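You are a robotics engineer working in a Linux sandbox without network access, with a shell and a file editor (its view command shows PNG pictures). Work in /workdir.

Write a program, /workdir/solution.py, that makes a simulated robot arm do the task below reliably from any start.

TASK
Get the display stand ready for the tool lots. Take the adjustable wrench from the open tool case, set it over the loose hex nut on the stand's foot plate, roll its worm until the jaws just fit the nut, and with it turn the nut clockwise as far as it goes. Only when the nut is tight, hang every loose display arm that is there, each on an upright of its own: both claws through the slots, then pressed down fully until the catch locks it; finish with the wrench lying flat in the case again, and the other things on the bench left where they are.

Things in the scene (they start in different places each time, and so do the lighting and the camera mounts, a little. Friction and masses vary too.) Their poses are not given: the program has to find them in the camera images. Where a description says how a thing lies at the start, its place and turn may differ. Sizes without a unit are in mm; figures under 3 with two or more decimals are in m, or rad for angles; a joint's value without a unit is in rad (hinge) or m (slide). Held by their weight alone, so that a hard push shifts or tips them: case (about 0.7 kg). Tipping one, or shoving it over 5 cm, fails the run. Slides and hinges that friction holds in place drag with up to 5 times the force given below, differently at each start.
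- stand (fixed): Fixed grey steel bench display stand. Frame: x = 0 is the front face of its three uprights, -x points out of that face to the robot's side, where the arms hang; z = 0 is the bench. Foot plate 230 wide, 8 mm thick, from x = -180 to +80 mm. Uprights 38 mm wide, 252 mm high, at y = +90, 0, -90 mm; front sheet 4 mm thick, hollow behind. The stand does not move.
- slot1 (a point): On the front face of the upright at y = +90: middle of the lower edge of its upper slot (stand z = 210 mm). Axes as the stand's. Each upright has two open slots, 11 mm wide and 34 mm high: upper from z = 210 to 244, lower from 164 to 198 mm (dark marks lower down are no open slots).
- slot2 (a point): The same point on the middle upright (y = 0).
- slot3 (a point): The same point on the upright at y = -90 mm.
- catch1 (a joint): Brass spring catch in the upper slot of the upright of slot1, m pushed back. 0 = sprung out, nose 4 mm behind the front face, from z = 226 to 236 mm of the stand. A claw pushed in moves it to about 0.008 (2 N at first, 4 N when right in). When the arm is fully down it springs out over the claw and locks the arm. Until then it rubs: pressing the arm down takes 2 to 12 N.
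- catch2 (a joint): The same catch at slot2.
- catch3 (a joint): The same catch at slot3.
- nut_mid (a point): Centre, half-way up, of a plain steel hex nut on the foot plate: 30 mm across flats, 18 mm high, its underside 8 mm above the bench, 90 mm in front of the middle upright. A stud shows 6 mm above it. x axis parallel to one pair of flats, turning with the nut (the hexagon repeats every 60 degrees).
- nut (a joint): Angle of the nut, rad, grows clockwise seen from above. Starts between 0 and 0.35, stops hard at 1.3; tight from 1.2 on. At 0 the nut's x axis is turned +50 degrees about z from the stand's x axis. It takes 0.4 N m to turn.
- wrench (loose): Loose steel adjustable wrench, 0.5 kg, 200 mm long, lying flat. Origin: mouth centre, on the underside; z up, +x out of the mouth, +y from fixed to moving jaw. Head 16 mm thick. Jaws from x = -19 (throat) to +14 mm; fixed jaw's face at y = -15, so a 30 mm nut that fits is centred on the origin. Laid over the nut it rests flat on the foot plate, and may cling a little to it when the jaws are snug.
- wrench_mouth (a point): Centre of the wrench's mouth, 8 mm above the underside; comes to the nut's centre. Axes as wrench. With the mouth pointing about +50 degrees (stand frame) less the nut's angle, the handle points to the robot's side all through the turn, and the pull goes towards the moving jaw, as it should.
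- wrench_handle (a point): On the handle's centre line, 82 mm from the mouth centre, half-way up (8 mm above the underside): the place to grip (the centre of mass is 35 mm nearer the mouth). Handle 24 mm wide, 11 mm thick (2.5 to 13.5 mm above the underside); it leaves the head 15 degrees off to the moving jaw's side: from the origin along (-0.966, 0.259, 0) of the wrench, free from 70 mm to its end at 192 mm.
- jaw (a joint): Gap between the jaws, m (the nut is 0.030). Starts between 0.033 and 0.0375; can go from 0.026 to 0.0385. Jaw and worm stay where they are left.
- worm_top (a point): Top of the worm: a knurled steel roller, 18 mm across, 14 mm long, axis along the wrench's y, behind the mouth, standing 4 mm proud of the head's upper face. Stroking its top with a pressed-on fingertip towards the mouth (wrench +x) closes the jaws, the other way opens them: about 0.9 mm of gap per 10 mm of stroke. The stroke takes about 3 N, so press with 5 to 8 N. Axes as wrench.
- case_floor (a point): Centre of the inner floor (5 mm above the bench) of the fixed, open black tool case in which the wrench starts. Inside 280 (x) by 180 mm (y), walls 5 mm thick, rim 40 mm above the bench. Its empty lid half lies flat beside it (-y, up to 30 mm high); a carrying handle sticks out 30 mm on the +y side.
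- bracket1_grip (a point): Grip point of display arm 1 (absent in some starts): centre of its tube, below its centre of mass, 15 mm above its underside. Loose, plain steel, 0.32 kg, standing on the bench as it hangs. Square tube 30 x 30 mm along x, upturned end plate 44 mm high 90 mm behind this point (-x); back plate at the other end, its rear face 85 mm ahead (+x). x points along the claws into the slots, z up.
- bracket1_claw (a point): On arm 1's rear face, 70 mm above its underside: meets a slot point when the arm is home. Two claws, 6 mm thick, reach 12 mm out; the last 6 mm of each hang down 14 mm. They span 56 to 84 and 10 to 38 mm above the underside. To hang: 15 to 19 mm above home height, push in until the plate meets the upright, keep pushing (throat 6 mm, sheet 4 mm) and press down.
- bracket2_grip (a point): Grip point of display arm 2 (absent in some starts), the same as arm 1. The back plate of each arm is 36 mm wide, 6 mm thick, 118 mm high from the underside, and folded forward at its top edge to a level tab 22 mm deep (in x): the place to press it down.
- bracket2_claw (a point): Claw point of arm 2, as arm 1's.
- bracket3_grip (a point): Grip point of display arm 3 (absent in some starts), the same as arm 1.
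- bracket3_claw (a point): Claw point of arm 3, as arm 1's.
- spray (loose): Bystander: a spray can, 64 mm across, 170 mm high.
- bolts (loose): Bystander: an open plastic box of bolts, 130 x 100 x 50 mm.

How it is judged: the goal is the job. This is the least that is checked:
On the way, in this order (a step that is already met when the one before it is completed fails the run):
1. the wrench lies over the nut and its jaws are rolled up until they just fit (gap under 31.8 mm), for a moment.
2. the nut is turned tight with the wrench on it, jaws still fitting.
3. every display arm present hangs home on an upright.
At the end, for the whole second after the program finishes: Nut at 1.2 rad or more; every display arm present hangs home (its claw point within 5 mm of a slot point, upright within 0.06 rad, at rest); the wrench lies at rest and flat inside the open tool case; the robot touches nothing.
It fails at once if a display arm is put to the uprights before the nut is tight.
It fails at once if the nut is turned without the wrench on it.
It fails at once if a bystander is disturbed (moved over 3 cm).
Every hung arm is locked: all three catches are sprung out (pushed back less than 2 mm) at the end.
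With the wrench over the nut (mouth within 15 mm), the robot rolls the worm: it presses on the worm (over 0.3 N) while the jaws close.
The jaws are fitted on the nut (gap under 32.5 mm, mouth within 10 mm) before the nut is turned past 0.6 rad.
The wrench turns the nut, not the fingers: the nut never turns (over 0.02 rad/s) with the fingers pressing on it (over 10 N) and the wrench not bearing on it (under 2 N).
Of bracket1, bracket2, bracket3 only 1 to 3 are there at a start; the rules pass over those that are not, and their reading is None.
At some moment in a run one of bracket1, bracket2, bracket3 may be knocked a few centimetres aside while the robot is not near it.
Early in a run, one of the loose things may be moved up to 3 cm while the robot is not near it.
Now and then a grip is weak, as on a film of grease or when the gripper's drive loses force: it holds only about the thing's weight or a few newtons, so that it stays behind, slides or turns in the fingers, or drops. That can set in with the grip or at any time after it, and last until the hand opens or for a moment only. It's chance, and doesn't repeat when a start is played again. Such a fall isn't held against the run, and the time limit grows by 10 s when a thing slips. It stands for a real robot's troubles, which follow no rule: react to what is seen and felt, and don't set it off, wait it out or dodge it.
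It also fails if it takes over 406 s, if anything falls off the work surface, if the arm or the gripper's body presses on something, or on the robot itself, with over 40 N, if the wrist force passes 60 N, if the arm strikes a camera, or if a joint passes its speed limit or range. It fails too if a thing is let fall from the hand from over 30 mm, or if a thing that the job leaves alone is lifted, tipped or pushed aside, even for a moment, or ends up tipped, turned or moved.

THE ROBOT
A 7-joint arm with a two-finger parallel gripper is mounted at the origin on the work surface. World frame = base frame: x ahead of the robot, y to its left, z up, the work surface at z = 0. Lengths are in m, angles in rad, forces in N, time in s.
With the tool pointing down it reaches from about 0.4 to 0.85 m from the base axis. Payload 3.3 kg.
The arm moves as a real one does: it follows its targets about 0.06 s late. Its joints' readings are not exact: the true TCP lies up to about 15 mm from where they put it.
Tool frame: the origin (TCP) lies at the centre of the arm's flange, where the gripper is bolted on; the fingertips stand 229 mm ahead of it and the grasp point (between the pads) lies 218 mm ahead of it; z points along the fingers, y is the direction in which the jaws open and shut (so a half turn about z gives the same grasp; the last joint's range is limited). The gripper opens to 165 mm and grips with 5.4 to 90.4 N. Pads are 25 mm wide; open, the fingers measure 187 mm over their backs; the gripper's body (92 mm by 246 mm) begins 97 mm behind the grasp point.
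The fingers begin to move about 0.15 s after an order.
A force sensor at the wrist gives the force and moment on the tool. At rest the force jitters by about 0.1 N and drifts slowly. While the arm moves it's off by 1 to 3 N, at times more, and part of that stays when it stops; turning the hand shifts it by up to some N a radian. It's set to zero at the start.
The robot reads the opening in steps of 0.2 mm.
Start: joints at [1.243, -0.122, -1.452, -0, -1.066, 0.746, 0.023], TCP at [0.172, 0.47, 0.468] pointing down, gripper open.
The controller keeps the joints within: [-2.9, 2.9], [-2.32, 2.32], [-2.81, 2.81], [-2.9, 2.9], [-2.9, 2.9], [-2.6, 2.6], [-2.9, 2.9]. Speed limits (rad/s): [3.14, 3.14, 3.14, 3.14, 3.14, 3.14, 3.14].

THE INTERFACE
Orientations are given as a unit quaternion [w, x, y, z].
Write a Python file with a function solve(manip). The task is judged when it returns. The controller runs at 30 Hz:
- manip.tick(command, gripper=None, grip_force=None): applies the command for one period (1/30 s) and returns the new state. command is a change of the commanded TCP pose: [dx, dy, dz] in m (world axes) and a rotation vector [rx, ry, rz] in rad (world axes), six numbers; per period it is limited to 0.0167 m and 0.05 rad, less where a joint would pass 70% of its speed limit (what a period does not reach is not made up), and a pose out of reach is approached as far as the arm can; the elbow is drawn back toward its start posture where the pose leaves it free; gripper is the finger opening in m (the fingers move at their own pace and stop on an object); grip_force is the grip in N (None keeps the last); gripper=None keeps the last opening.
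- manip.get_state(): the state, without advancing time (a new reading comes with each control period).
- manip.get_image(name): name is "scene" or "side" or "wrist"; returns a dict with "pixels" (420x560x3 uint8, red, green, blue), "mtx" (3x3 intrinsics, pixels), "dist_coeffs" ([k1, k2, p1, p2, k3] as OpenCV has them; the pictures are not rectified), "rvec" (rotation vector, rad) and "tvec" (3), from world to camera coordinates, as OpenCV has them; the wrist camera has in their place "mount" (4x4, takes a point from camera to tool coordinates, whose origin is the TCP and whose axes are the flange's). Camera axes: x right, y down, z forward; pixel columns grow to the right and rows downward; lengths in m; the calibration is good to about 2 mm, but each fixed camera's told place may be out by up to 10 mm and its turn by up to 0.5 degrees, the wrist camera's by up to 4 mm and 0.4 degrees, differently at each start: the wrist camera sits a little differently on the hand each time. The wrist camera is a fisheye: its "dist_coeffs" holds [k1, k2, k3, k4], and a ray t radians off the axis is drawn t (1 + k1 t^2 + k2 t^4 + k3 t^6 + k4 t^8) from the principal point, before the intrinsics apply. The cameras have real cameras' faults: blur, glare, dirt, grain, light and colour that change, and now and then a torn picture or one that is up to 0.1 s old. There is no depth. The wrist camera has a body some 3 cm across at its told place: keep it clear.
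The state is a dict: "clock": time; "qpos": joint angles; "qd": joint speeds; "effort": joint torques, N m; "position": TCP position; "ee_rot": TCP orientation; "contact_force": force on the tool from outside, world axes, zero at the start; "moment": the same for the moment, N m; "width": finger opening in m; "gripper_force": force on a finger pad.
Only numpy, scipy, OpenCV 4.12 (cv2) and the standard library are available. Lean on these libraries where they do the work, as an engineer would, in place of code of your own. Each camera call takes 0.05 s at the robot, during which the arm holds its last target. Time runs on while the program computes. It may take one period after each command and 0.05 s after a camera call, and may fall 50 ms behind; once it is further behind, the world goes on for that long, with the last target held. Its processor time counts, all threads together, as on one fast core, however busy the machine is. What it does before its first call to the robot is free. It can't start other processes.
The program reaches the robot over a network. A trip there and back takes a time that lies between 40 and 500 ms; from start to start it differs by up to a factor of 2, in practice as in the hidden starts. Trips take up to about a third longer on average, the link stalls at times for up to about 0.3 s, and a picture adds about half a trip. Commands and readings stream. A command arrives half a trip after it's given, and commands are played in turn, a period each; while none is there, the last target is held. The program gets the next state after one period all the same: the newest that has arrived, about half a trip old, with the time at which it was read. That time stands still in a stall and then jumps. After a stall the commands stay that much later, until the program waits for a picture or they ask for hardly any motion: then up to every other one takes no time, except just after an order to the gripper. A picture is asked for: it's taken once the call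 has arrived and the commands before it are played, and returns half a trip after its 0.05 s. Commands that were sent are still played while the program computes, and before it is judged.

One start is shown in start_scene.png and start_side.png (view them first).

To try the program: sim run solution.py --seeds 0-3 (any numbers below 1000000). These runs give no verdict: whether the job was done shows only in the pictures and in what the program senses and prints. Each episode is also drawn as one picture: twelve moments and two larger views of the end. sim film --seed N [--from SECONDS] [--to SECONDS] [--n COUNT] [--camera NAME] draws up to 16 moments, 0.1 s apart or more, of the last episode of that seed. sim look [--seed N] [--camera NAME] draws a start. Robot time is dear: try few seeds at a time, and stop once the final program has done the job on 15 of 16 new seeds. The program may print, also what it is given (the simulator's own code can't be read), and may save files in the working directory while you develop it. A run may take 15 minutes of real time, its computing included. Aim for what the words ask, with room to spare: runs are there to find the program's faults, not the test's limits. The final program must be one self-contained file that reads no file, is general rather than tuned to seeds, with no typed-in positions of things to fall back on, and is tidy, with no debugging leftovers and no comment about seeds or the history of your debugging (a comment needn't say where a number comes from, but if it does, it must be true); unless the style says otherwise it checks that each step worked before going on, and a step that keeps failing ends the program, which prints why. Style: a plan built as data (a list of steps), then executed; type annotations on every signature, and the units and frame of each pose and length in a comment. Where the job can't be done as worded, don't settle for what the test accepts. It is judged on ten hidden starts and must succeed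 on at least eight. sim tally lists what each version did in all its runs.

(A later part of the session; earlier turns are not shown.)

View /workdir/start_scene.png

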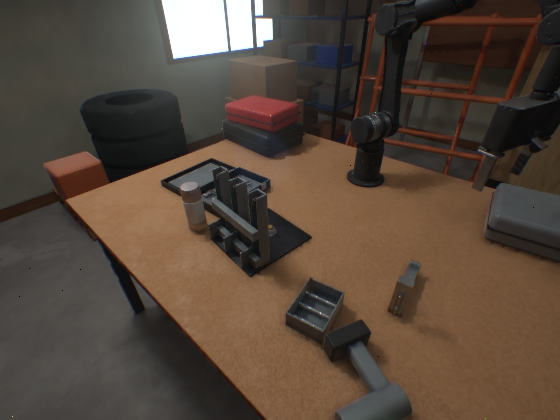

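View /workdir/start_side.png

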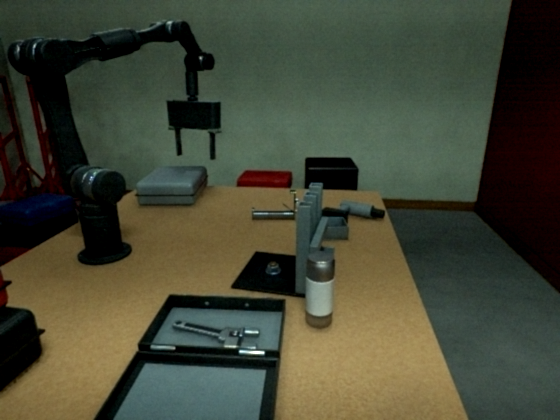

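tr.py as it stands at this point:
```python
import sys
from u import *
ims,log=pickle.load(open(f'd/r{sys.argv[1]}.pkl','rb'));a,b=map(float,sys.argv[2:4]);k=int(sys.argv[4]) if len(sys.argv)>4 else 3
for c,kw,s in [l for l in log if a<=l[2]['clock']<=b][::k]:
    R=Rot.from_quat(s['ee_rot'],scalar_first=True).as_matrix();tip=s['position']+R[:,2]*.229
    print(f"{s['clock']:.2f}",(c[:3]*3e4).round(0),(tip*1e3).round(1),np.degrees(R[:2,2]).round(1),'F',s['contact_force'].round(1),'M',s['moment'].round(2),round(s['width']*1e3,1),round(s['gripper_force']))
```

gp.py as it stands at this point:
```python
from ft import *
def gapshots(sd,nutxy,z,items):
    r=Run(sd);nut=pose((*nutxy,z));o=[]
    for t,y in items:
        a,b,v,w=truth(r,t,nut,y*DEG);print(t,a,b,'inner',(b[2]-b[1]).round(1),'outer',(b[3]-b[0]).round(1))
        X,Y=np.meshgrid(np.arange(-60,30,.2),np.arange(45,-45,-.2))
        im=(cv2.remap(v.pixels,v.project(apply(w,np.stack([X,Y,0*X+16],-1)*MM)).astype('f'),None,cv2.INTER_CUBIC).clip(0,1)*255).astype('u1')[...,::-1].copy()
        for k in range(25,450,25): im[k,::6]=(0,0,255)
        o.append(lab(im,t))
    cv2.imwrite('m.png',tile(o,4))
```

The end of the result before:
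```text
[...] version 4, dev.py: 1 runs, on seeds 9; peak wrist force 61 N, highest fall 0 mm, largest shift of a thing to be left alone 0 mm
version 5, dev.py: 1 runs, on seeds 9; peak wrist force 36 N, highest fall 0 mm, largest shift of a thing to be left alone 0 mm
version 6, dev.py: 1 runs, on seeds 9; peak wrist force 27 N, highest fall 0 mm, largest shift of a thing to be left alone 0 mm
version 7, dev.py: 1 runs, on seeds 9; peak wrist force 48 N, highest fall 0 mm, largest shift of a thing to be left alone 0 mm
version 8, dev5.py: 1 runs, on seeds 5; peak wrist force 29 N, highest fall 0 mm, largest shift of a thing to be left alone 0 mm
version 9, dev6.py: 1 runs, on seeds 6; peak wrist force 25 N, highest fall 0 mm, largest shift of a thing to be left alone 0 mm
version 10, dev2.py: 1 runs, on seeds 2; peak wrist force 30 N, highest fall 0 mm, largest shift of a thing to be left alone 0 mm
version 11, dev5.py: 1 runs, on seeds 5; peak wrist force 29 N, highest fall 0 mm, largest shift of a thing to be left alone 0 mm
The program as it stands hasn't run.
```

```bash
cd /workdir && cat ft.py; python3 tr.py 5 33 65 4 | cut -c1-150
```

```bash
cd /workdir && python3 -c "
from gp import *
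gapshots(5,(0.594,0.008),0.008,[(34.5,40),(54,38),(64.6,19),(81,-45)])"
```

```text
import sys
from v import *
class Pin(View):
    def project(s,P):
        Q=(P-s.camera[:3,3])@s.camera[:3,:3];return Q[...,:2]/Q[...,2:]*s.matrix[0,0]+[299.5,224.5]
    @cached_property
    def light(s): return cv2.GaussianBlur(s.pixels,(0,0),.5)
    @cached_property
    def logs(s): return cv2.GaussianBlur(s.pixels,(0,0),.5)*2
mk2=lambda im:View(im['pixels'].astype('f')/255,im['mtx'],im['dist_coeffs'],im['mount'],np.ones((420,560),'f'))
class Run:
    def __init__(s,sd):
        s.sd=sd;s.ims,s.log=pickle.load(open(f'd/r{sd}.pkl','rb'));s.M=calibrate_mount([mk2(i[1]) for i in s.ims[:3]])
    def state(s,t): return min((l[2] for l in s.log),key=lambda x:abs(x['clock']-t))
    def view(s,k):
        st=s.log[s.ims[k][2]][2];v=mk2(s.ims[k][1])
        return replace(v,camera=tool(st)@s.M,clear=hand_mask(replace(v,camera=s.M),st['width'])),st
    def film(s,t,f=101):
        st=s.state(t);v=Pin(film(s.sd,t)[...,::-1].astype('f')/255,np.diag([f,f,1]),None,s.M,np.ones((450,600),'f'))
        c=v.clear.copy();c[203:]=0
        return replace(v,camera=tool(st)@s.M,clear=c)
def truth(r,t,nut,yaw):
    v=r.film(t);m=WRENCH
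    c=search([v],m,nut[:3,3],(.008,.008),yaw+np.arange(-14,15,1)*DEG,.001,1)[0].frame
    w=fit([v],m,c,[.002,.002,1e-4,1e-4,1e-4,.03],(2,2,1.5)).frame;ys=[]
    xs=np.linspace(-.012,.008,12);Y=np.arange(-45,50,.25)*MM
    P=np.stack(np.broadcast_arrays(xs[:,None],Y[None],.016),-1);p=sample(v.pixels.mean(2),v.project(apply(w,P))).mean(0);d=np.gradient(p)
    def pk(a,b,sg):
        i=(Y>a*MM)&(Y<b*MM);q=np.maximum(sg*d[i]-.5*(sg*d[i]).max(),0);return (q@Y[i]/q.sum())/MM
    return desc(inverse(nut)@w)[[0,1,5]],np.round([pk(-37,-28,1),pk(-19,-12,-1),pk(13,25,1),pk(28,44,-1)],1),v,w
33.01 [0. 0. 0.] [512.8 -25.   16. ] [0.  0.1] F [-0.8 -0.4 -4.8] M [-0.33  0.39 -0.09] 23.8 40
33.09 [0. 0. 0.] [512.8 -25.   16. ] [0.1 0.1] F [-0.2 -0.7 -4.5] M [-0.24  0.27 -0.02] 23.8 40
33.28 [0. 0. 0.] [514.5 -24.8  16.6] [0.3 0.1] F [ 0.8 -0.1  0. ] M [-0.05 -0.01  0.  ] 47.6 0
33.42 [0. 0. 0.] [514.2 -24.9  16.6] [0.3 0.1] F [-0.1 -0.8 -0.1] M [-0.03 -0.    0.  ] 49.9 0
33.54 [0. 0. 0.] [513.7 -25.   16.6] [0.2 0.1] F [ 0.4 -0.6 -0.2] M [-0.05 -0.01 -0.  ] 50.0 0
33.68 [ 0.  0. 49.] [513.2 -25.3  16.7] [0.1 0. ] F [ 0.4 -0.7 -0.3] M [-0.06 -0.   -0.  ] 50.0 0
33.77 [  0.   0. 118.] [513.  -25.4  16.6] [0.1 0. ] F [ 0.7 -0.8 -0. ] M [-0.06 -0.03 -0.  ] 50.0 0
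33.94 [ 0.  0. 95.] [512.5 -25.5  16.7] [0. 0.] F [ 1.3 -0.8 -0.3] M [-0.06 -0.11  0.01] 50.0 0
34.06 [17.  7. -2.] [509.7 -25.5  22.3] [-0.3  0. ] F [-0.  -0.5  0.2] M [-0.03 -0.    0.01] 50.0 0
34.19 [110.  45. -11.] [511.9 -25.7  36.1] [-0.1 -0. ] F [-0.3 -0.7  3.6] M [-0.08 -0.01 -0.02] 50.0 0
34.35 [129.  53. -12.] [510.4 -25.7  46.4] [-0.3 -0. ] F [-1.8 -0.1  1.2] M [-0.03  0.14  0.02] 50.0 0
34.48 [73. 30. -7.] [514.3 -25.7  52.1] [ 0.2 -0. ] F [-0.1 -0.8  0.5] M [-0.1  -0.01 -0.01] 50.0 0
34.62 [0. 0. 0.] [522.8 -22.   51.1] [-0.2 -0. ] F [ 0.6 -0.5 -0.3] M [-0.07  0.04  0.  ] 39.2 0
34.74 [0. 0. 0.] [541.6 -15.4  49.3] [ 0.2 -0. ] F [ 2.5 -1.9  0.3] M [-0.05 -0.14 -0.02] 9.0 0
34.85 [0. 0. 0.] [553.4  -9.8  48. ] [ 0.2 -0. ] F [ 1.8 -0.5 -0.3] M [-0.04 -0.11  0.  ] 1.0 0
35.01 [0. 0. 0.] [556.8  -6.5  47.1] [0.1 0. ] F [ 0.3 -0.  -0.5] M [-0.04 -0.    0.01] 0.5 0
35.12 [0. 0. 0.] [556.7  -6.9  47.1] [0. 0.] F [ 0.4 -0.2 -0.1] M [-0.04 -0.03 -0.01] 0.5 0
35.26 [0. 0. 0.] [556.7  -7.1  47.1] [0. 0.] F [ 0.5 -0.5  0. ] M [-0.05 -0.02 -0.  ] 0.5 0
35.40 [  0.   0. -23.] [556.5  -7.4  47.1] [0. 0.] F [ 0.3 -0.1  0.1] M [-0.04 -0.02  0.01] 0.5 0
35.52 [  0.   0. -32.] [556.2  -7.6  47. ] [-0.  0.] F [ 0.4 -0.2 -0.1] M [-0.04 -0.03  0.  ] 0.5 0
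35.67 [ 0.  0. -6.] [556.1  -7.7  46.7] [-0.  0.] F [-0.1 -0.2  0.2] M [-0.04  0.    0.  ] 0.5 0
35.82 [0. 0. 0.] [557.4  -7.7  44.5] [0.1 0. ] F [ 0.7 -0.6  0.3] M [-0.04 -0.05  0.01] 0.5 0
35.94 [0. 0. 0.] [556.9  -7.7  40.6] [0. 0.] F [ 0.6 -0.3 -0. ] M [-0.06 -0.03  0.02] 0.5 0
36.08 [0. 0. 0.] [556.5  -7.7  39.4] [-0.  0.] F [ 0.8  0.1 -0.2] M [-0.03 -0.05  0.02] 0.5 0
36.20 [0. 0. 0.] [556.4  -7.8  39.1] [-0.  0.] F [ 0.8 -0.   0.1] M [-0.04 -0.04  0.01] 0.5 0
36.33 [ 0.  0. -8.] [556.3  -7.8  39. ] [-0.  0.] F [0.7 0.2 0.3] M [-0.01 -0.04  0.04] 0.5 0
36.48 [ 0.  0. -8.] [556.3  -7.8  38.9] [-0.  0.] F [0.7 0.  0.2] M [-0.03 -0.06  0.02] 0.5 0
36.58 [ 0.  0. -8.] [556.4  -7.7  38.7] [0. 0.] F [ 0.6 -0.1  0.4] M [-0.04 -0.03  0.01] 0.5 0
36.74 [ 0.  0. -8.] [556.3  -7.7  37.5] [0. 0.] F [ 0.2 -0.2  0.1] M [-0.05 -0.03  0.01] 0.5 0
36.88 [ 0.  0. -8.] [556.3  -7.7  36.4] [-0.  0.] F [-0.  -0.3 -0.1] M [-0.05 -0.01  0.  ] 0.5 0
37.00 [ 0.  0. -8.] [556.3  -7.7  35.4] [-0.  0.] F [ 0.3 -0.3 -0.1] M [-0.06 -0.01 -0.01] 0.5 0
37.11 [ 0.  0. -8.] [556.3  -7.8  34.6] [-0.  0.] F [ 0.1 -0.3  1.3] M [-0.02  0.03  0.  ] 0.5 1
37.19 [0. 0. 6.] [556.3  -7.7  34.4] [-0.  0.] F [ 0.1 -0.2  3.9] M [-0.01  0.04 -0.  ] 0.5 2
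37.19 [ 0.  0. 14.] [556.3  -7.7  34.4] [-0.  0.] F [ 0.1 -0.2  3.9] M [-0.01  0.04 -0.  ] 0.5 2
37.53 [0. 0. 6.] [556.3  -7.7  34.2] [-0.  0.] F [-0.7 -0.2 10.1] M [ 0.03  0.23 -0.02] 0.5 5
37.68 [-0. -0. 11.] [556.4  -7.7  34. ] [-0.  0.] F [-1.5 -0.1 13.4] M [ 0.05  0.44 -0.01] 0.5 7
37.79 [-0. -0. 16.] [556.4  -7.7  34. ] [-0.  0.] F [-1.5 -0.2 13.3] M [ 0.06  0.45 -0.01] 0.5 7
37.95 [-0. -0.  3.] [556.4  -7.8  34. ] [-0.  0.] F [-1.  -0.1 13.2] M [0.07 0.3  0.02] 0.5 7
38.08 [-25. -19.  -4.] [556.3  -7.8  34.1] [-0.  0.] F [-0.2 -0.  11.1] M [ 0.04  0.14 -0.  ] 0.5 6
38.22 [-25. -19.  -4.] [556.3  -7.7  34.3] [-0.  0.] F [ 0.  -0.3  5.6] M [-0.02  0.03 -0.01] 0.5 3
38.34 [0. 0. 0.] [556.1  -7.7  34.6] [-0.  0.] F [ 1.9 -0.5  0.4] M [-0.06 -0.18 -0.  ] 0.5 0
38.47 [0. 0. 0.] [554.8  -8.   36.2] [-0.1  0. ] F [ 1.5 -0.9 -0.2] M [-0.05 -0.08  0.01] 0.5 0
38.61 [0. 0. 0.] [551.5 -11.   37.6] [-0.  0.] F [ 0.6 -1.5 -0.4] M [-0.07  0.   -0.  ] 0.5 0
38.73 [0. 0. 0.] [549.  -13.7  37.5] [-0.1  0. ] F [-0.1 -0.6 -0.2] M [-0.05  0.02  0.  ] 0.5 0
38.88 [0. 0. 0.] [549.2 -14.9  37.4] [ 0. -0.] F [ 0.5 -0.5  0.1] M [-0.04 -0.02  0.01] 0.5 0
39.00 [0. 0. 0.] [549.1 -14.5  37.4] [ 0. -0.] F [ 0.3 -0.2 -0.1] M [-0.06 -0.01 -0.  ] 0.5 0
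39.09 [  0.   0. -12.] [549.1 -14.3  37.3] [-0. -0.] F [ 0.4 -0.5  0. ] M [-0.04 -0.02 -0.01] 0.5 0
39.28 [  0.   0. -12.] [549.  -13.8  37.3] [-0. -0.] F [ 0.5 -0.7  0.1] M [-0.06 -0.04  0.  ] 0.5 0
39.40 [1. 1. 0.] [549.  -13.5  37. ] [ 0. -0.] F [ 0.3 -0.4  0.4] M [-0.05 -0.03  0.  ] 0.5 0
39.53 [8. 6. 0.] [548.6 -13.4  36. ] [-0. -0.] F [ 0.7 -0.2  0. ] M [-0.07 -0.02 -0.01] 0.5 0
39.67 [13. 10.  0.] [548.9 -13.3  35.1] [ 0.1 -0. ] F [0.3 0.1 0. ] M [-0.05 -0.02  0.01] 0.5 0
39.82 [16. 12.  0.] [549.1 -13.2  34.4] [ 0. -0.] F [-0.2 -0.4  4.1] M [-0.09  0.01 -0.  ] 0.5 2
39.93 [19. 14.  0.] [549.1 -13.1  34.3] [-0.1 -0. ] F [ 0.2 -2.5  8.1] M [-0.48  0.01  0.01] 0.5 4
40.07 [20. 15.  0.] [549.2 -13.1  34.2] [-0.3 -0.2] F [-2.9 -2.4  9.9] M [-0.44  0.69  0.02] 0.5 5
40.16 [19. 14.  0.] [549.5 -12.8  34.2] [-0.5 -0.2] F [-3.4 -3.6 10.9] M [-0.78  0.93  0.02] 0.5 5
40.33 [17. 13.  0.] [552.8 -10.4  34.3] [-0.5 -0.3] F [-3.4 -2.9 10.5] M [-0.57  0.87  0.03] 0.5 5
40.47 [14. 10.  0.] [555.3  -8.5  34.2] [-0.5 -0.3] F [-3.8 -3.1 10.7] M [-0.6   0.9   0.03] 0.5 5
40.61 [9. 7. 0.] [557.8  -6.6  34.1] [-0.5 -0.3] F [-3.2 -3.3 10.2] M [-0.79  0.94  0.03] 0.5 5
40.73 [3. 2. 0.] [559.5  -5.2  34.1] [-0.5 -0.3] F [-3.5 -3.2 10.5] M [-0.83  1.04  0.02] 0.5 5
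40.88 [-9. -7. 13.] [561.2  -3.7  34. ] [-0.6 -0.3] F [-3.9 -3.7 10.7] M [-0.84  1.06  0.01] 0.5 5
40.98 [-13.  -9.  17.] [562.1  -3.   33.9] [-0.6 -0.3] F [-3.4 -3.7 10.4] M [-0.85  1.05  0.01] 0.5 5
41.13 [-2. -2.  3.] [562.4  -2.7  33.9] [-0.6 -0.3] F [-3.6 -3.3 10.5] M [-0.81  1.01 -0.  ] 0.5 5
41.28 [-33. -24.  -2.] [563.2  -1.6  34.6] [-0.4 -0.1] F [ 0.5 -2.4  0.3] M [-0.41 -0.   -0.01] 0.5 0
41.42 [-45. -34.  -3.] [565.3   0.9  36.8] [ 0. -0.] F [-0.2  0.2  0.4] M [-0.08  0.   -0.01] 0.5 0
41.52 [-33. -24.  -2.] [564.7   0.1  37.6] [0.1 0. ] F [ 1.3 -0.5  0.3] M [-0.02 -0.09 -0.  ] 0.5 0
41.67 [ 0.  0. -2.] [559.6  -4.1  37.7] [-0.  0.] F [-0.  -0.8 -0.2] M [-0.07 -0.01 -0.01] 0.5 0
41.81 [  0.   0. -12.] [553.8  -9.3  37.5] [-0.  0.] F [ 0.6 -0.4 -0.1] M [-0.07 -0.01 -0.02] 0.5 0
41.95 [ 0.  0. -9.] [548.9 -14.1  37.3] [-0.1  0. ] F [ 0.  -0.4  0.2] M [-0.05  0.01  0.01] 0.5 0
42.05 [3. 2. 0.] [547.8 -14.9  36.9] [-0.2 -0. ] F [0.3 0.  0.1] M [-0.01 -0.01  0.02] 0.5 0
42.21 [9. 7. 0.] [549.2 -14.1  36.1] [ 0.1 -0. ] F [-0.  -0.6  0.2] M [-0.05 -0.01 -0.  ] 0.5 0
42.35 [14. 10.  0.] [549.2 -13.8  35.3] [ 0.1 -0. ] F [-0.  -0.4 -0.1] M [-0.07  0.01 -0.01] 0.5 0
42.45 [17. 13.  0.] [549.3 -13.4  34.8] [ 0.1 -0. ] F [ 0.1 -0.6 -0.5] M [-0.07  0.02 -0.02] 0.5 0
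42.61 [19. 14.  0.] [549.3 -13.2  34.3] [-0.1 -0. ] F [-0.5 -2.2  6.7] M [-0.5   0.06 -0.01] 0.5 3
42.75 [20. 15.  0.] [549.5 -13.2  34.3] [-0.3 -0.2] F [-2.8 -2.1  9.2] M [-0.45  0.68  0.  ] 0.5 4
42.88 [19. 14.  0.] [550.1 -12.7  34.2] [-0.5 -0.3] F [-4.3 -4.1 10. ] M [-0.86  1.07  0.04] 0.5 5
43.00 [16. 12.  0.] [552.2 -10.9  34.3] [-0.6 -0.3] F [-3.9 -2.6  9.7] M [-0.74  1.08  0.04] 0.5 5
43.14 [13. 10.  0.] [554.6  -8.9  34.2] [-0.6 -0.3] F [-5.3 -3.5 10.8] M [-0.85  1.24  0.06] 0.5 5
43.25 [8. 6. 0.] [556.4  -7.4  34.2] [-0.7 -0.3] F [-4.2 -3.5  9.9] M [-0.77  1.21  0.05] 0.5 5
43.42 [1. 1. 0.] [558.8  -5.4  34. ] [-0.7 -0.3] F [-5.1 -3.5  9.9] M [-0.82  1.35  0.06] 0.5 5
43.54 [-11.  -9.  15.] [560.   -4.3  33.9] [-0.7 -0.3] F [-4.9 -3.4 10.4] M [-0.8   1.4   0.05] 0.5 5
43.68 [-11.  -9.  15.] [561.1  -3.5  33.9] [-0.7 -0.3] F [-4.7 -3.9  9.8] M [-0.82  1.36  0.01] 0.5 5
43.80 [-6. -4. -0.] [561.2  -3.3  33.9] [-0.7 -0.3] F [-4.9 -3.3  9.7] M [-0.79  1.33  0.02] 0.5 5
43.94 [-38. -29.  -3.] [562.4  -1.9  34.6] [-0.5 -0.1] F [ 0.9 -1.   1.9] M [-0.16  0.02  0.  ] 0.5 0
44.08 [-45. -34.  -3.] [565.1   0.5  36.9] [ 0. -0.] F [-0.2 -0.8  0.2] M [-0.06  0.02 -0.  ] 0.5 0
44.22 [-25. -19.  -2.] [564.2  -0.9  37.8] [0.1 0. ] F [ 0.6 -0.3  0.5] M [-0.04 -0.09  0.01] 0.5 0
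44.34 [ 0.  0. -5.] [558.7  -5.2  37.7] [0. 0.] F [-0.1 -0.4  0.8] M [-0.04 -0.02  0.  ] 0.5 0
44.48 [  0.   0. -12.] [552.4 -10.4  37.4] [-0.  0.] F [-0.4 -0.4  0.4] M [-0.07 -0.   -0.  ] 0.5 0
44.62 [ 0.  0. -5.] [548.3 -15.3  37.3] [-0.1 -0. ] F [ 0.4 -3.   1. ] M [-0.28  0.01 -0.  ] 0.5 0
44.73 [4. 3. 0.] [548.5 -14.5  36.7] [-0. -0.] F [ 0.5 -0.5 -0.2] M [-0.03 -0.01  0.01] 0.5 0
44.88 [10.  8.  0.] [549.  -13.7  35.9] [ 0.1 -0. ] F [ 0.2 -0.1  0.2] M [-0.04  0.01 -0.01] 0.5 0
45.02 [15. 11.  0.] [549.3 -13.4  35.5] [ 0.1 -0. ] F [ 0.3 -0.5  0.1] M [-0.05 -0.02 -0.01] 0.5 0
45.14 [18. 13.  0.] [549.3 -12.9  34.4] [ 0. -0.] F [-0.1 -0.8  5.4] M [-0.21  0.01  0.02] 0.5 3
45.23 [19. 15.  0.] [549.3 -13.   34.4] [-0.1 -0. ] F [-0.1 -0.4  5.7] M [-0.06  0.02  0.  ] 0.5 3
45.38 [20. 15.  0.] [549.5 -12.9  34.3] [-0.4 -0.1] F [-2.5 -2.3  8.4] M [-0.47  0.74  0.02] 0.5 4
45.53 [18. 14.  0.] [550.1 -12.3  34.3] [-0.7 -0.3] F [-5.  -3.8 10.3] M [-0.88  1.24  0.06] 0.5 5
45.68 [16. 12.  0.] [552.4 -10.4  34.3] [-0.7 -0.3] F [-5.  -4.6  9.9] M [-0.84  1.34  0.05] 0.5 5
45.77 [12.  9.  0.] [553.5  -9.4  34.2] [-0.8 -0.3] F [-5.3 -4.9 10.6] M [-0.97  1.47  0.07] 0.5 5
45.90 [6. 5. 0.] [555.   -8.1  34.2] [-0.9 -0.3] F [-6.3 -5.  12.1] M [-1.2   1.74  0.07] 0.5 6
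46.05 [-2. -2.  3.] [557.8  -6.3  34.2] [-0.8 -0.3] F [-6.9 -4.8 10.5] M [-1.01  1.51  0.01] 0.5 5
46.21 [-13.  -9.  15.] [560.1  -4.9  34.2] [-0.8 -0.3] F [-5.2 -4.5 10.4] M [-1.16  1.5   0.03] 0.5 5
46.33 [-9. -7. 11.] [560.9  -4.3  34.2] [-0.8 -0.3] F [-5.1 -4.4 10.4] M [-1.08  1.45  0.02] 0.5 5
46.48 [-16. -12.  -1.] [561.   -4.3  34.2] [-0.8 -0.3] F [-5.2 -4.6  9.1] M [-1.04  1.3   0.03] 0.5 4
46.60 [-42. -32.  -3.] [563.8  -1.2  35.2] [-0.3 -0. ] F [ 0.7 -0.  -0.4] M [-0.04  0.03 -0.02] 0.5 0
46.73 [-42. -32.  -3.] [565.6   0.4  37.4] [0.1 0. ] F [-0.2  0.4 -0.1] M [ 0.02  0.02 -0.  ] 0.5 0
46.87 [-16. -12.  -1.] [563.2  -1.6  37.8] [0.1 0. ] F [ 1.  -0.4  0.1] M [-0.05 -0.04 -0.  ] 0.5 0
47.01 [ 0.  0. -7.] [556.6  -6.7  37.5] [0. 0.] F [ 0.1 -1.  -0.7] M [-0.06 -0.02 -0.01] 0.5 0
47.13 [  0.   0. -10.] [551.1 -11.4  37.4] [-0.  0.] F [-0.1  0.2 -0.4] M [-0.04 -0.    0.01] 0.5 0
47.27 [ 0.  0. -2.] [547.9 -15.2  37.2] [-0.2 -0. ] F [-0.   0.5  0.2] M [-0.02 -0.01  0.01] 0.5 0
47.41 [6. 5. 0.] [549.4 -14.6  36.5] [ 0.1 -0. ] F [ 1.7  0.4 -0.2] M [-0.03 -0.13  0.  ] 0.5 0
47.54 [12.  9.  0.] [548.9 -14.2  35.9] [ 0.1 -0. ] F [0.3 0.3 0.1] M [-0.03 -0.02  0.  ] 0.5 0
47.68 [16. 12.  0.] [549.3 -13.6  35.7] [ 0.1 -0. ] F [0.2 0.2 0.2] M [-0.04 -0.03  0.02] 0.5 0
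47.79 [18. 14.  0.] [549.3 -13.   34.5] [ 0. -0.] F [ 0.4 -1.   1.9] M [-0.23 -0.02  0.01] 0.5 1
47.92 [20. 15.  0.] [549.3 -12.9  34.5] [-0.2 -0.1] F [-0.4 -2.2  4.7] M [-0.51  0.16  0.  ] 0.5 2
48.08 [19. 15.  0.] [549.6 -12.7  34.3] [-0.5 -0.3] F [-4.1 -4.3  7.9] M [-1.05  1.13  0.05] 0.5 4
48.22 [18. 13.  0.] [550.1 -12.2  34.3] [-0.7 -0.4] F [-6.1 -6.3 10.1] M [-1.41  1.57  0.07] 0.5 5
48.32 [15. 11.  0.] [552.6 -10.5  34.4] [-0.7 -0.4] F [-4.4 -3.6  8.9] M [-0.72  1.17  0.04] 0.5 4
48.48 [10.  8.  0.] [556.7  -7.6  34.3] [-0.6 -0.3] F [-4.4 -3.6  7.3] M [-0.84  1.03  0.01] 0.5 4
48.59 [4. 3. 0.] [558.5  -6.2  34.3] [-0.6 -0.3] F [-4.4 -3.9  8.3] M [-0.89  1.08  0.01] 0.5 4
48.71 [-6. -5.  7.] [560.2  -4.9  34.3] [-0.6 -0.3] F [-3.4 -3.5  8. ] M [-0.94  1.12  0.01] 0.5 4
48.86 [-13. -10.  14.] [562.   -3.6  34.3] [-0.6 -0.3] F [-3.8 -3.7  7.7] M [-0.85  1.1  -0.  ] 0.5 4
48.99 [-6. -5.  7.] [562.6  -3.1  34.3] [-0.6 -0.3] F [-4.3 -4.2  7.7] M [-0.99  1.13 -0.  ] 0.5 4
49.15 [-25. -19.  -2.] [562.9  -2.9  34.4] [-0.6 -0.3] F [-0.7 -2.1  3.8] M [-0.53  0.42 -0.01] 0.5 2
49.25 [-45. -34.  -3.] [565.3   0.4  35.6] [-0.1 -0. ] F [ 0.  -0.4  0. ] M [-0.02  0.01 -0.  ] 0.5 0
49.42 [-38. -29.  -3.] [566.2   0.6  37.9] [0.2 0. ] F [ 1.1 -0.3  0.8] M [-0.03 -0.06 -0.02] 0.5 0
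49.53 [-6. -4. -0.] [562.2  -2.2  37.8] [0.1 0. ] F [ 0.7 -0.8 -0.1] M [-0.03 -0.02 -0.02] 0.5 0
49.68 [ 0.  0. -9.] [555.   -8.   37.5] [-0.  0.] F [ 0.1  0.4 -0.2] M [-0.07 -0.01 -0.01] 0.5 0
49.82 [ 0.  0. -9.] [549.8 -13.   37.4] [-0.  0.] F [ 0.6 -0.3  1.1] M [-0.07 -0.01 -0.  ] 0.5 0
49.91 [1. 1. 0.] [548.  -15.3  37.3] [-0.1 -0. ] F [-0.2 -0.5  0.2] M [-0.07  0.01 -0.  ] 0.5 0
50.03 [8. 6. 0.] [549.2 -14.8  36.6] [ 0.1 -0. ] F [-0.1 -0.2  0.1] M [-0.07  0.01 -0.02] 0.5 0
50.17 [13. 10.  0.] [549.  -14.3  36. ] [ 0.1 -0. ] F [-0.  -0.4  0.1] M [-0.07 -0.01 -0.01] 0.5 0
50.34 [16. 12.  0.] [549.3 -13.5  35.5] [ 0.1 -0. ] F [ 0.2 -0.1  0.1] M [-0.07 -0.02 -0.01] 0.5 0
50.48 [19. 14.  0.] [549.3 -13.1  34.4] [-0.1 -0. ] F [ 0.1 -1.1  4.6] M [-0.02  0.    0.01] 0.5 2
50.59 [20. 15.  0.] [549.4 -12.9  34.4] [-0.3 -0.1] F [-1.7 -2.1  5.4] M [-0.5   0.48  0.02] 0.5 3
50.74 [19. 14.  0.] [549.8 -12.6  34.3] [-0.6 -0.3] F [-4.4 -5.   8. ] M [-1.19  1.26  0.05] 0.5 4
50.85 [17. 13.  0.] [551.9 -10.9  34.4] [-0.6 -0.3] F [-3.2 -3.4  7.4] M [-0.68  1.01  0.02] 0.5 4
51.01 [14. 10.  0.] [555.3  -8.5  34.3] [-0.5 -0.3] F [-3.2 -2.7  6.3] M [-0.67  0.95  0.04] 0.5 3
51.14 [9. 7. 0.] [557.6  -6.6  34.3] [-0.6 -0.3] F [-4.  -4.3  7.9] M [-0.87  1.    0.01] 0.5 3
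51.28 [3. 2. 0.] [560.   -4.8  34.3] [-0.5 -0.3] F [-3.8 -2.7  7.6] M [-0.8   0.99  0.  ] 0.5 3
51.41 [-9. -7. 10.] [561.7  -3.6  34.3] [-0.5 -0.3] F [-3.9 -3.1  6.3] M [-0.87  1.04  0.01] 0.5 3
51.51 [-13.  -9.  14.] [562.6  -3.   34.3] [-0.5 -0.3] F [-3.5 -3.   6.5] M [-0.81  1.01  0.  ] 0.5 3
51.67 [-2. -2.  2.] [563.   -2.6  34.3] [-0.5 -0.3] F [-2.8 -2.5  7.1] M [-0.74  0.86  0.01] 0.5 3
51.81 [-33. -24.  -2.] [563.9  -0.9  34.7] [-0.4 -0.1] F [-1.5 -0.2 -0.7] M [-0.07  0.02 -0.  ] 0.5 0
51.94 [-45. -34.  -3.] [566.3   1.9  37.2] [0.1 0.1] F [-0.4  0.1  0.4] M [-0.05  0.03 -0.01] 0.5 0
52.03 [-33. -24.  -2.] [566.3   0.7  38. ] [0.2 0.1] F [0.8 0.2 0.5] M [-0.03 -0.05 -0.  ] 0.5 0
52.19 [0. 0. 8.] [560.2  -3.5  37.8] [0.  0.1] F [ 0.3 -0.3 -1.1] M [-0.03 -0.02  0.01] 0.5 0
52.35 [ 0.  0. 47.] [552.7  -9.9  37.5] [-0.  0.] F [ 0.7 -0.1 -0.2] M [-0.08  0.02  0.01] 0.5 0
52.47 [ 0.  0. 34.] [549.  -14.2  37.4] [-0.  0.] F [ 0.5  0.1 -0.5] M [-0.04  0.   -0.  ] 0.5 0
52.60 [0. 0. 0.] [548.3 -15.1  38.1] [-0. -0.] F [-0.9 -0.2 -0.9] M [-0.03  0.02  0.  ] 0.5 0
52.73 [0. 0. 0.] [547.5 -14.7  42.9] [-0.1 -0. ] F [ 0.4 -0.2 -0.3] M [-0.07  0.   -0.  ] 0.5 0
52.85 [0. 0. 0.] [548.8 -14.2  48.3] [ 0. -0.] F [ 0.1 -0.2  1. ] M [-0.07 -0.01 -0.01] 0.5 0
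52.99 [-78. -29.   0.] [548.8 -13.8  49.1] [ 0. -0.] F [-0.1 -0.3 -0.5] M [-0.05  0.01 -0.02] 0.8 0
53.14 [-162.  -61.    0.] [548.9 -13.5  49.2] [ 0. -0.] F [ 0.  -0.2 -0.3] M [-0.03 -0.01 -0.01] 31.3 0
53.27 [-199.  -75.    0.] [548.8 -13.4  49.6] [ 0. -0.] F [ 1.1 -0.4 -0.8] M [-0.03 -0.08 -0.01] 66.3 0
53.41 [-187.  -71.    0.] [539.8 -14.7  50.9] [0.2 0. ] F [2.3 1.2 0.3] M [ 0.09 -0.15 -0.01] 79.2 0
53.55 [-126.  -48.    0.] [515.6 -23.9  50.7] [0.1 0. ] F [-0.9 -0.9  0.6] M [-0.06 -0.06 -0.01] 80.0 0
53.67 [-17.  -6.   0.] [490.6 -33.5  50.8] [0. 0.] F [ 0.4 -0.6  0.1] M [-0.05  0.    0.  ] 80.0 0
53.79 [0. 0. 0.] [468.3 -42.2  50.9] [-0.1  0. ] F [1.1 0.4 0.6] M [-0.06  0.01  0.  ] 80.0 0
53.94 [0. 0. 0.] [448.3 -50.5  50.9] [-0.2  0. ] F [-1.5 -1.6 -0. ] M [-0.11  0.17  0.01] 80.0 0
54.00 [0. 0. 0.] [446.3 -51.5  50.7] [-0.1  0. ] F [-0.6 -1.  -0. ] M [-0.11  0.07 -0.01] 80.0 0
54.00 [0. 0. 0.] [446.3 -51.5  50.7] [-0.1  0. ] F [-0.6 -1.  -0. ] M [-0.11  0.07 -0.01] 80.0 0
54.34 [0. 0. 0.] [447.5 -51.9  49.8] [ 0.2 -0. ] F [ 0.2 -0.2  0.6] M [-0.06 -0.02 -0.01] 80.0 0
54.48 [  0.   0. -12.] [447.1 -51.9  49.6] [0.1 0. ] F [ 0.1 -0.2  0.5] M [-0.05 -0.02 -0.01] 80.0 0
54.60 [  0.   0. -66.] [446.9 -51.9  49.5] [0.1 0. ] F [ 0.2 -0.3  0.2] M [-0.06 -0.02  0.01] 80.0 0
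54.74 [  0.   0. -48.] [446.7 -51.9  49.4] [0. 0.] F [-0.  -0.3  0.3] M [-0.07 -0.01  0.  ] 80.0 0
54.84 [0. 0. 0.] [446.7 -51.9  48.3] [0. 0.] F [-0.   0.3  1.4] M [-0.03 -0.02  0.02] 80.0 0
55.01 [0. 0. 0.] [446.3 -51.8  38.1] [-0.  0.] F [1.2 0.  1.5] M [-0.04 -0.02 -0.  ] 80.0 0
55.15 [0. 0. 0.] [445.7 -51.7  33.6] [-0.1  0. ] F [ 0.1 -0.8  0.4] M [-0.07  0.01 -0.  ] 80.0 0
55.28 [0. 0. 0.] [446.6 -51.9  32.6] [-0.  0.] F [ 0.2 -0.6 -0.4] M [-0.05  0.   -0.  ] 80.0 0
55.41 [  0.   0. -22.] [446.8 -51.9  32.6] [0. 0.] F [ 0.3 -0.5 -0.4] M [-0.05 -0.03  0.  ] 80.0 0
55.54 [  0.   0. -22.] [446.9 -51.9  32.6] [0. 0.] F [ 0.3 -0.4  0.1] M [-0.06 -0.01 -0.01] 80.0 0
55.68 [  0.   0. -22.] [446.9 -52.   32.1] [ 0. -0.] F [ 0.7 -0.2  0.7] M [-0.04 -0.05  0.01] 80.0 0
55.81 [  0.   0. -22.] [446.3 -51.9  29.3] [-0.  0.] F [ 0.4 -0.8  0. ] M [-0.06 -0.02  0.01] 80.0 0
55.92 [  0.   0. -22.] [446.4 -51.9  26.6] [-0.  0.] F [0.  0.2 0.5] M [-0.05 -0.01 -0.  ] 80.0 0
56.08 [ 0.  0. -6.] [446.4 -51.9  24.3] [-0.  0.] F [ 0.6 -0.4  0.3] M [-0.04 -0.03 -0.01] 80.0 0
56.16 [0. 0. 0.] [446.7 -52.   22.9] [ 0. -0.] F [ 0.  -0.9  0.4] M [-0.08  0.   -0.02] 80.0 0
56.32 [0. 0. 0.] [446.5 -52.   19.3] [-0. -0.] F [ 0.2 -0.3  0.1] M [-0.07 -0.03 -0.  ] 80.0 0
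56.47 [0. 0. 0.] [446.3 -52.   17.4] [-0.  0.] F [ 0.1 -0.2  0.4] M [-0.06 -0.02  0.  ] 80.0 0
56.62 [0. 0. 0.] [446.5 -51.9  17.4] [-0.  0.] F [ 0.2 -0.2  0.6] M [-0.08 -0.03 -0.02] 80.0 0
56.75 [-3.  8.  0.] [446.6 -52.   17.5] [-0.  0.] F [ 0.3 -0.3  0.6] M [-0.07 -0.04  0.  ] 80.0 0
56.87 [-6. 15.  0.] [446.7 -52.   17.5] [ 0. -0.] F [ 0.3 -0.5  0.4] M [-0.07 -0.03  0.01] 80.0 0
57.01 [-6. 15.  0.] [446.8 -52.   17.5] [ 0. -0.] F [ 0.8 -0.3  0.6] M [-0.07 -0.06 -0.05] 80.0 0
57.14 [-3.  8.  0.] [446.2 -51.   16.9] [-0. -0.] F [ 0.4 -0.4 -0.8] M [-0.05 -0.   -0.  ] 80.0 0
57.23 [-7. 24.  0.] [445.9 -49.8  16.9] [-0. -0.] F [-0.1 -0.5  0.4] M [-0.05 -0.02  0.  ] 80.0 0
57.40 [-7. 24.  0.] [445.2 -47.2  17. ] [-0. -0.] F [-0.  -0.3 -0.1] M [-0.06 -0.01 -0.02] 80.0 0
57.53 [-6. 24.  0.] [444.6 -45.7  17.3] [-0. -0.] F [ 0.1 -0.2  0.5] M [-0.06 -0.02 -0.01] 80.0 0
57.67 [-6. 24.  0.] [443.6 -44.2  17.5] [-0. -0.] F [ 0.4 -0.7  0.1] M [-0.13 -0.   -0.01] 80.0 0
57.79 [-5. 24.  0.] [442.8 -41.3  17.6] [-0. -0.] F [-0.  -0.2  0.3] M [-0.07 -0.03 -0.  ] 80.0 0
57.91 [-5. 24.  0.] [442.1 -38.4  17.7] [-0. -0.] F [ 0.4 -0.5 -0.4] M [-0.06 -0.04 -0.01] 80.0 0
58.04 [-4. 24.  0.] [441.4 -35.1  17.7] [-0. -0.] F [ 0.7 -0.6 -0.1] M [-0.04  0.   -0.02] 80.0 0
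58.21 [-4. 24.  0.] [440.6 -31.   17.7] [-0. -0.] F [-0.7 -0.8 -0.2] M [-0.05 -0.02 -0.01] 80.0 0
58.33 [-3. 25.  0.] [440.  -27.9  17.7] [-0. -0.] F [ 0.   0.1 -0.7] M [-0.04 -0.01  0.  ] 80.0 0
58.42 [-2. 25.  0.] [439.7 -25.9  17.7] [ 0. -0.] F [ 0.3 -1.8 -0.5] M [-0.44  0.    0.01] 80.0 1
58.56 [-2. 25.  0.] [438.7 -22.7  17.6] [-0.1 -0. ] F [-0.5 -1.5 -0.7] M [-0.43  0.06  0.01] 80.0 1
58.73 [-1. 25.  0.] [437.3 -18.5  17.6] [-0.2 -0. ] F [-0.1 -1.9 -0.3] M [-0.33  0.07 -0.02] 80.0 0
58.83 [-1. 25.  0.] [437.4 -15.8  17.6] [-0.2 -0. ] F [-0.8 -1.3  1.2] M [-0.3   0.07 -0.03] 80.0 0
59.00 [-0. 25.  0.] [437.6 -11.8  17.6] [-0.1 -0. ] F [ 0.  -2.5  0.4] M [-0.36  0.05 -0.  ] 80.0 0
59.13 [ 0. 25.  0.] [437.6  -8.6  17.6] [-0. -0.] F [ 0.5 -1.8  0.3] M [-0.34  0.08 -0.01] 80.0 0
59.26 [ 1. 25.  0.] [437.5  -5.5  17.6] [-0. -0.] F [ 0.6 -1.8 -0.5] M [-0.33  0.09 -0.01] 80.0 0
59.41 [ 1. 24.  0.] [437.5  -1.8  17.6] [-0. -0.] F [-0.4 -1.8  0.1] M [-0.35  0.1  -0.01] 80.0 0
59.55 [ 2. 24.  0.] [437.5   1.7  17.6] [-0. -0.] F [ 0.2 -1.1 -0.3] M [-0.31  0.1  -0.01] 80.0 1
59.68 [ 2. 24.  0.] [437.4   4.9  17.6] [-0. -0.] F [-0.7 -1.6  0.3] M [-0.38  0.15 -0.02] 80.0 1
59.82 [ 3. 24.  0.] [437.4   8.2  17.6] [-0. -0.] F [-0.4 -1.6  0.8] M [-0.35  0.15 -0.01] 80.0 1
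59.95 [ 3. 24.  0.] [437.4  11.4  17.6] [-0. -0.] F [-0.3 -0.9  0. ] M [-0.35  0.13 -0.01] 80.0 1
60.08 [ 4. 24.  0.] [437.4  14.6  17.3] [-0. -0.] F [-0.8 -2.   0.1] M [-0.56  0.18 -0.  ] 80.0 1
60.22 [ 4. 24.  0.] [437.7  17.8  17. ] [-0.1 -0. ] F [ 0.2 -2.6  1.3] M [-0.47  0.2  -0.  ] 80.0 1
60.35 [ 5. 24.  0.] [438.5  21.1  17.1] [-0.1 -0. ] F [-0.3 -2.4  0.3] M [-0.38  0.22 -0.03] 80.0 1
60.48 [ 5. 24.  0.] [439.5  24.3  17.3] [-0.  0.] F [-0.1 -1.5  0.2] M [-0.33  0.16 -0.02] 80.0 1
60.61 [ 6. 24.  0.] [440.   27.5  17.4] [-0.  0.] F [-0.6 -1.3 -0.2] M [-0.39  0.2  -0.01] 80.0 1
60.71 [ 6. 23.  0.] [440.5  29.8  17.4] [-0.  0.] F [-0.3 -2.5 -0.9] M [-0.48  0.17 -0.  ] 80.0 1
60.88 [ 7. 23.  0.] [441.5  32.9  17.4] [-0.  -0.1] F [-0.7 -3.1 -1.5] M [-0.62  0.17  0.02] 80.0 1
60.99 [0. 0. 0.] [442.   34.4  17.5] [-0.  -0.2] F [-1.1 -4.6 -1.5] M [-0.83  0.21  0.02] 80.0 2
61.12 [0. 0. 0.] [442.7  37.2  17.5] [-0.  -0.2] F [-1.2 -4.4 -0.7] M [-1.02  0.18  0.04] 80.0 2
61.26 [0. 0. 0.] [443.6  40.4  17.6] [-0.  -0.1] F [-0.6 -6.1 -0.8] M [-1.37  0.2   0.06] 80.0 3
61.36 [0. 0. 0.] [443.9  41.5  17.6] [-0.  -0.1] F [-0.7 -5.6 -1.4] M [-1.26  0.19  0.06] 80.0 3
61.54 [0. 0. 0.] [443.9  41.5  17.6] [-0.  -0.1] F [-0.7 -5.5 -1.5] M [-1.26  0.21  0.07] 80.0 3
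61.68 [ -2. -32.   0.] [443.9  41.5  17.6] [-0.  -0.1] F [-0.8 -5.4 -1.4] M [-1.25  0.21  0.05] 80.0 3
61.80 [ -4. -58.   0.] [443.9  41.5  17.6] [-0.  -0.1] F [-0.7 -5.6 -1.5] M [-1.26  0.2   0.04] 80.0 3
61.95 [ -5. -73.   0.] [443.8  41.3  17.5] [-0.  -0.1] F [-0.9 -4.4 -1.6] M [-0.98  0.28  0.03] 80.0 2
62.03 [ -5. -78.   0.] [444.1  41.9  17.6] [-0.   0.2] F [-0.3 -1.7 -0.3] M [-0.16  0.05 -0.01] 80.0 0
62.19 [ -5. -71.   0.] [447.1  35.4  18.8] [0.4 0.3] F [ 0.5  0.8 -0.3] M [ 0.03 -0.11  0.01] 80.0 0
62.32 [ -4. -53.   0.] [446.1  24.2  18.8] [0.4 0.2] F [0.7 0.2 0. ] M [-0.05  0.    0.01] 80.0 0
62.42 [ -2. -24.   0.] [444.3  14.3  18.3] [0.3 0.1] F [ 0.6  0.8 -0.4] M [-0.04 -0.02  0.01] 80.0 0
62.58 [  3. -19.   0.] [442.3   0.9  17.9] [0.1 0. ] F [-0.3 -0.1  0.2] M [-0.07 -0.01 -0.  ] 80.0 0
62.73 [  3. -19.   0.] [441.2  -7.3  17.8] [ 0.1 -0. ] F [ 1.  -0.6 -0.2] M [-0.08 -0.05  0.02] 80.0 0
62.88 [  4. -18.   0.] [440.8  -9.9  17.7] [ 0. -0.] F [ 0.4 -0.5  0.5] M [-0.08 -0.03 -0.01] 80.0 0
62.97 [  4. -18.   0.] [440.7  -9.9  17.7] [ 0. -0.] F [ 0.7 -0.1  0.3] M [-0.05 -0.03 -0.  ] 80.0 0
63.13 [  4. -18.   0.] [440.4 -12.3  17.6] [-0. -0.] F [ 0.8 -0.4  0.4] M [-0.05 -0.03 -0.02] 80.0 0
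63.27 [  4. -18.   0.] [439.9 -15.3  16.9] [-0.1  0. ] F [-0.   2.   1.2] M [ 0.44 -0.03 -0.02] 80.0 1
63.41 [0. 0. 0.] [440.5 -17.2  17. ] [-0.2  0.1] F [-0.1  2.6  0.4] M [0.71 0.04 0.  ] 80.0 2
63.53 [0. 0. 0.] [441.  -19.4  17.1] [-0.2  0.1] F [ 0.2  2.5 -1. ] M [0.48 0.05 0.02] 80.0 1
63.67 [0. 0. 0.] [441.6 -22.3  17.2] [-0.3  0.1] F [ 0.2  0.5 -1.9] M [0.32 0.03 0.02] 80.0 1
63.81 [0. 0. 0.] [441.8 -23.8  17.3] [-0.3  0. ] F [-0.8  1.3 -1. ] M [0.29 0.2  0.04] 80.0 1
63.92 [0. 0. 0.] [442.2 -23.8  17.4] [-0.2  0. ] F [-1.3  1.7 -0.5] M [0.36 0.33 0.07] 80.0 1
64.08 [-15.  48.   0.] [442.7 -23.8  17.5] [-0.1  0. ] F [-1.7  1.7 -0.2] M [0.44 0.41 0.08] 80.0 1
64.21 [-22.  73.   0.] [442.9 -23.8  17.5] [-0.1  0. ] F [-1.8  1.6 -0.2] M [0.44 0.42 0.07] 80.0 1
64.32 [-19.  65.   0.] [443.  -23.8  17.5] [-0.1  0. ] F [-2.1  1.6  0.1] M [0.41 0.43 0.09] 80.0 1
64.47 [-7. 24.  0.] [446.6 -20.9  19.1] [ 0.6 -0.2] F [ 1.2 -1.9  1.9] M [-0.29  0.02  0.  ] 80.0 0
64.60 [ 0.  0. 67.] [442.9 -10.2  18.8] [ 0.4 -0.1] F [ 0.2 -0.2  1.3] M [-0.03 -0.02  0.01] 80.0 0
64.69 [  0.   0. 100.] [439.6  -2.5  18.4] [ 0.3 -0.1] F [ 0.7 -0.8  0.5] M [-0.06  0.01 -0.01] 80.0 0
64.83 [ 0.  0. 44.] [436.6   4.9  18. ] [0.2 0. ] F [ 0.4  0.4 -0.6] M [ 0.04 -0.02  0.01] 80.0 0
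```

```text
34.5 [ 1.5  2.1 35.3] [-35.4 -17.2  19.   38.3] inner 36.2 outer 73.7
54 [ 3.8  2.2 38.1] [-32.7 -14.9  20.5  37.7] inner 35.4 outer 70.4
64.6 [ 3.3  0.3 16.3] [-32.2 -16.1  20.3  38. ] inner 36.4 outer 70.2
81 [  0.7  -2.4 -49.7] [-33.4 -16.5  20.8  38.3] inner 37.3 outer 71.7
```

View /workdir/m.png

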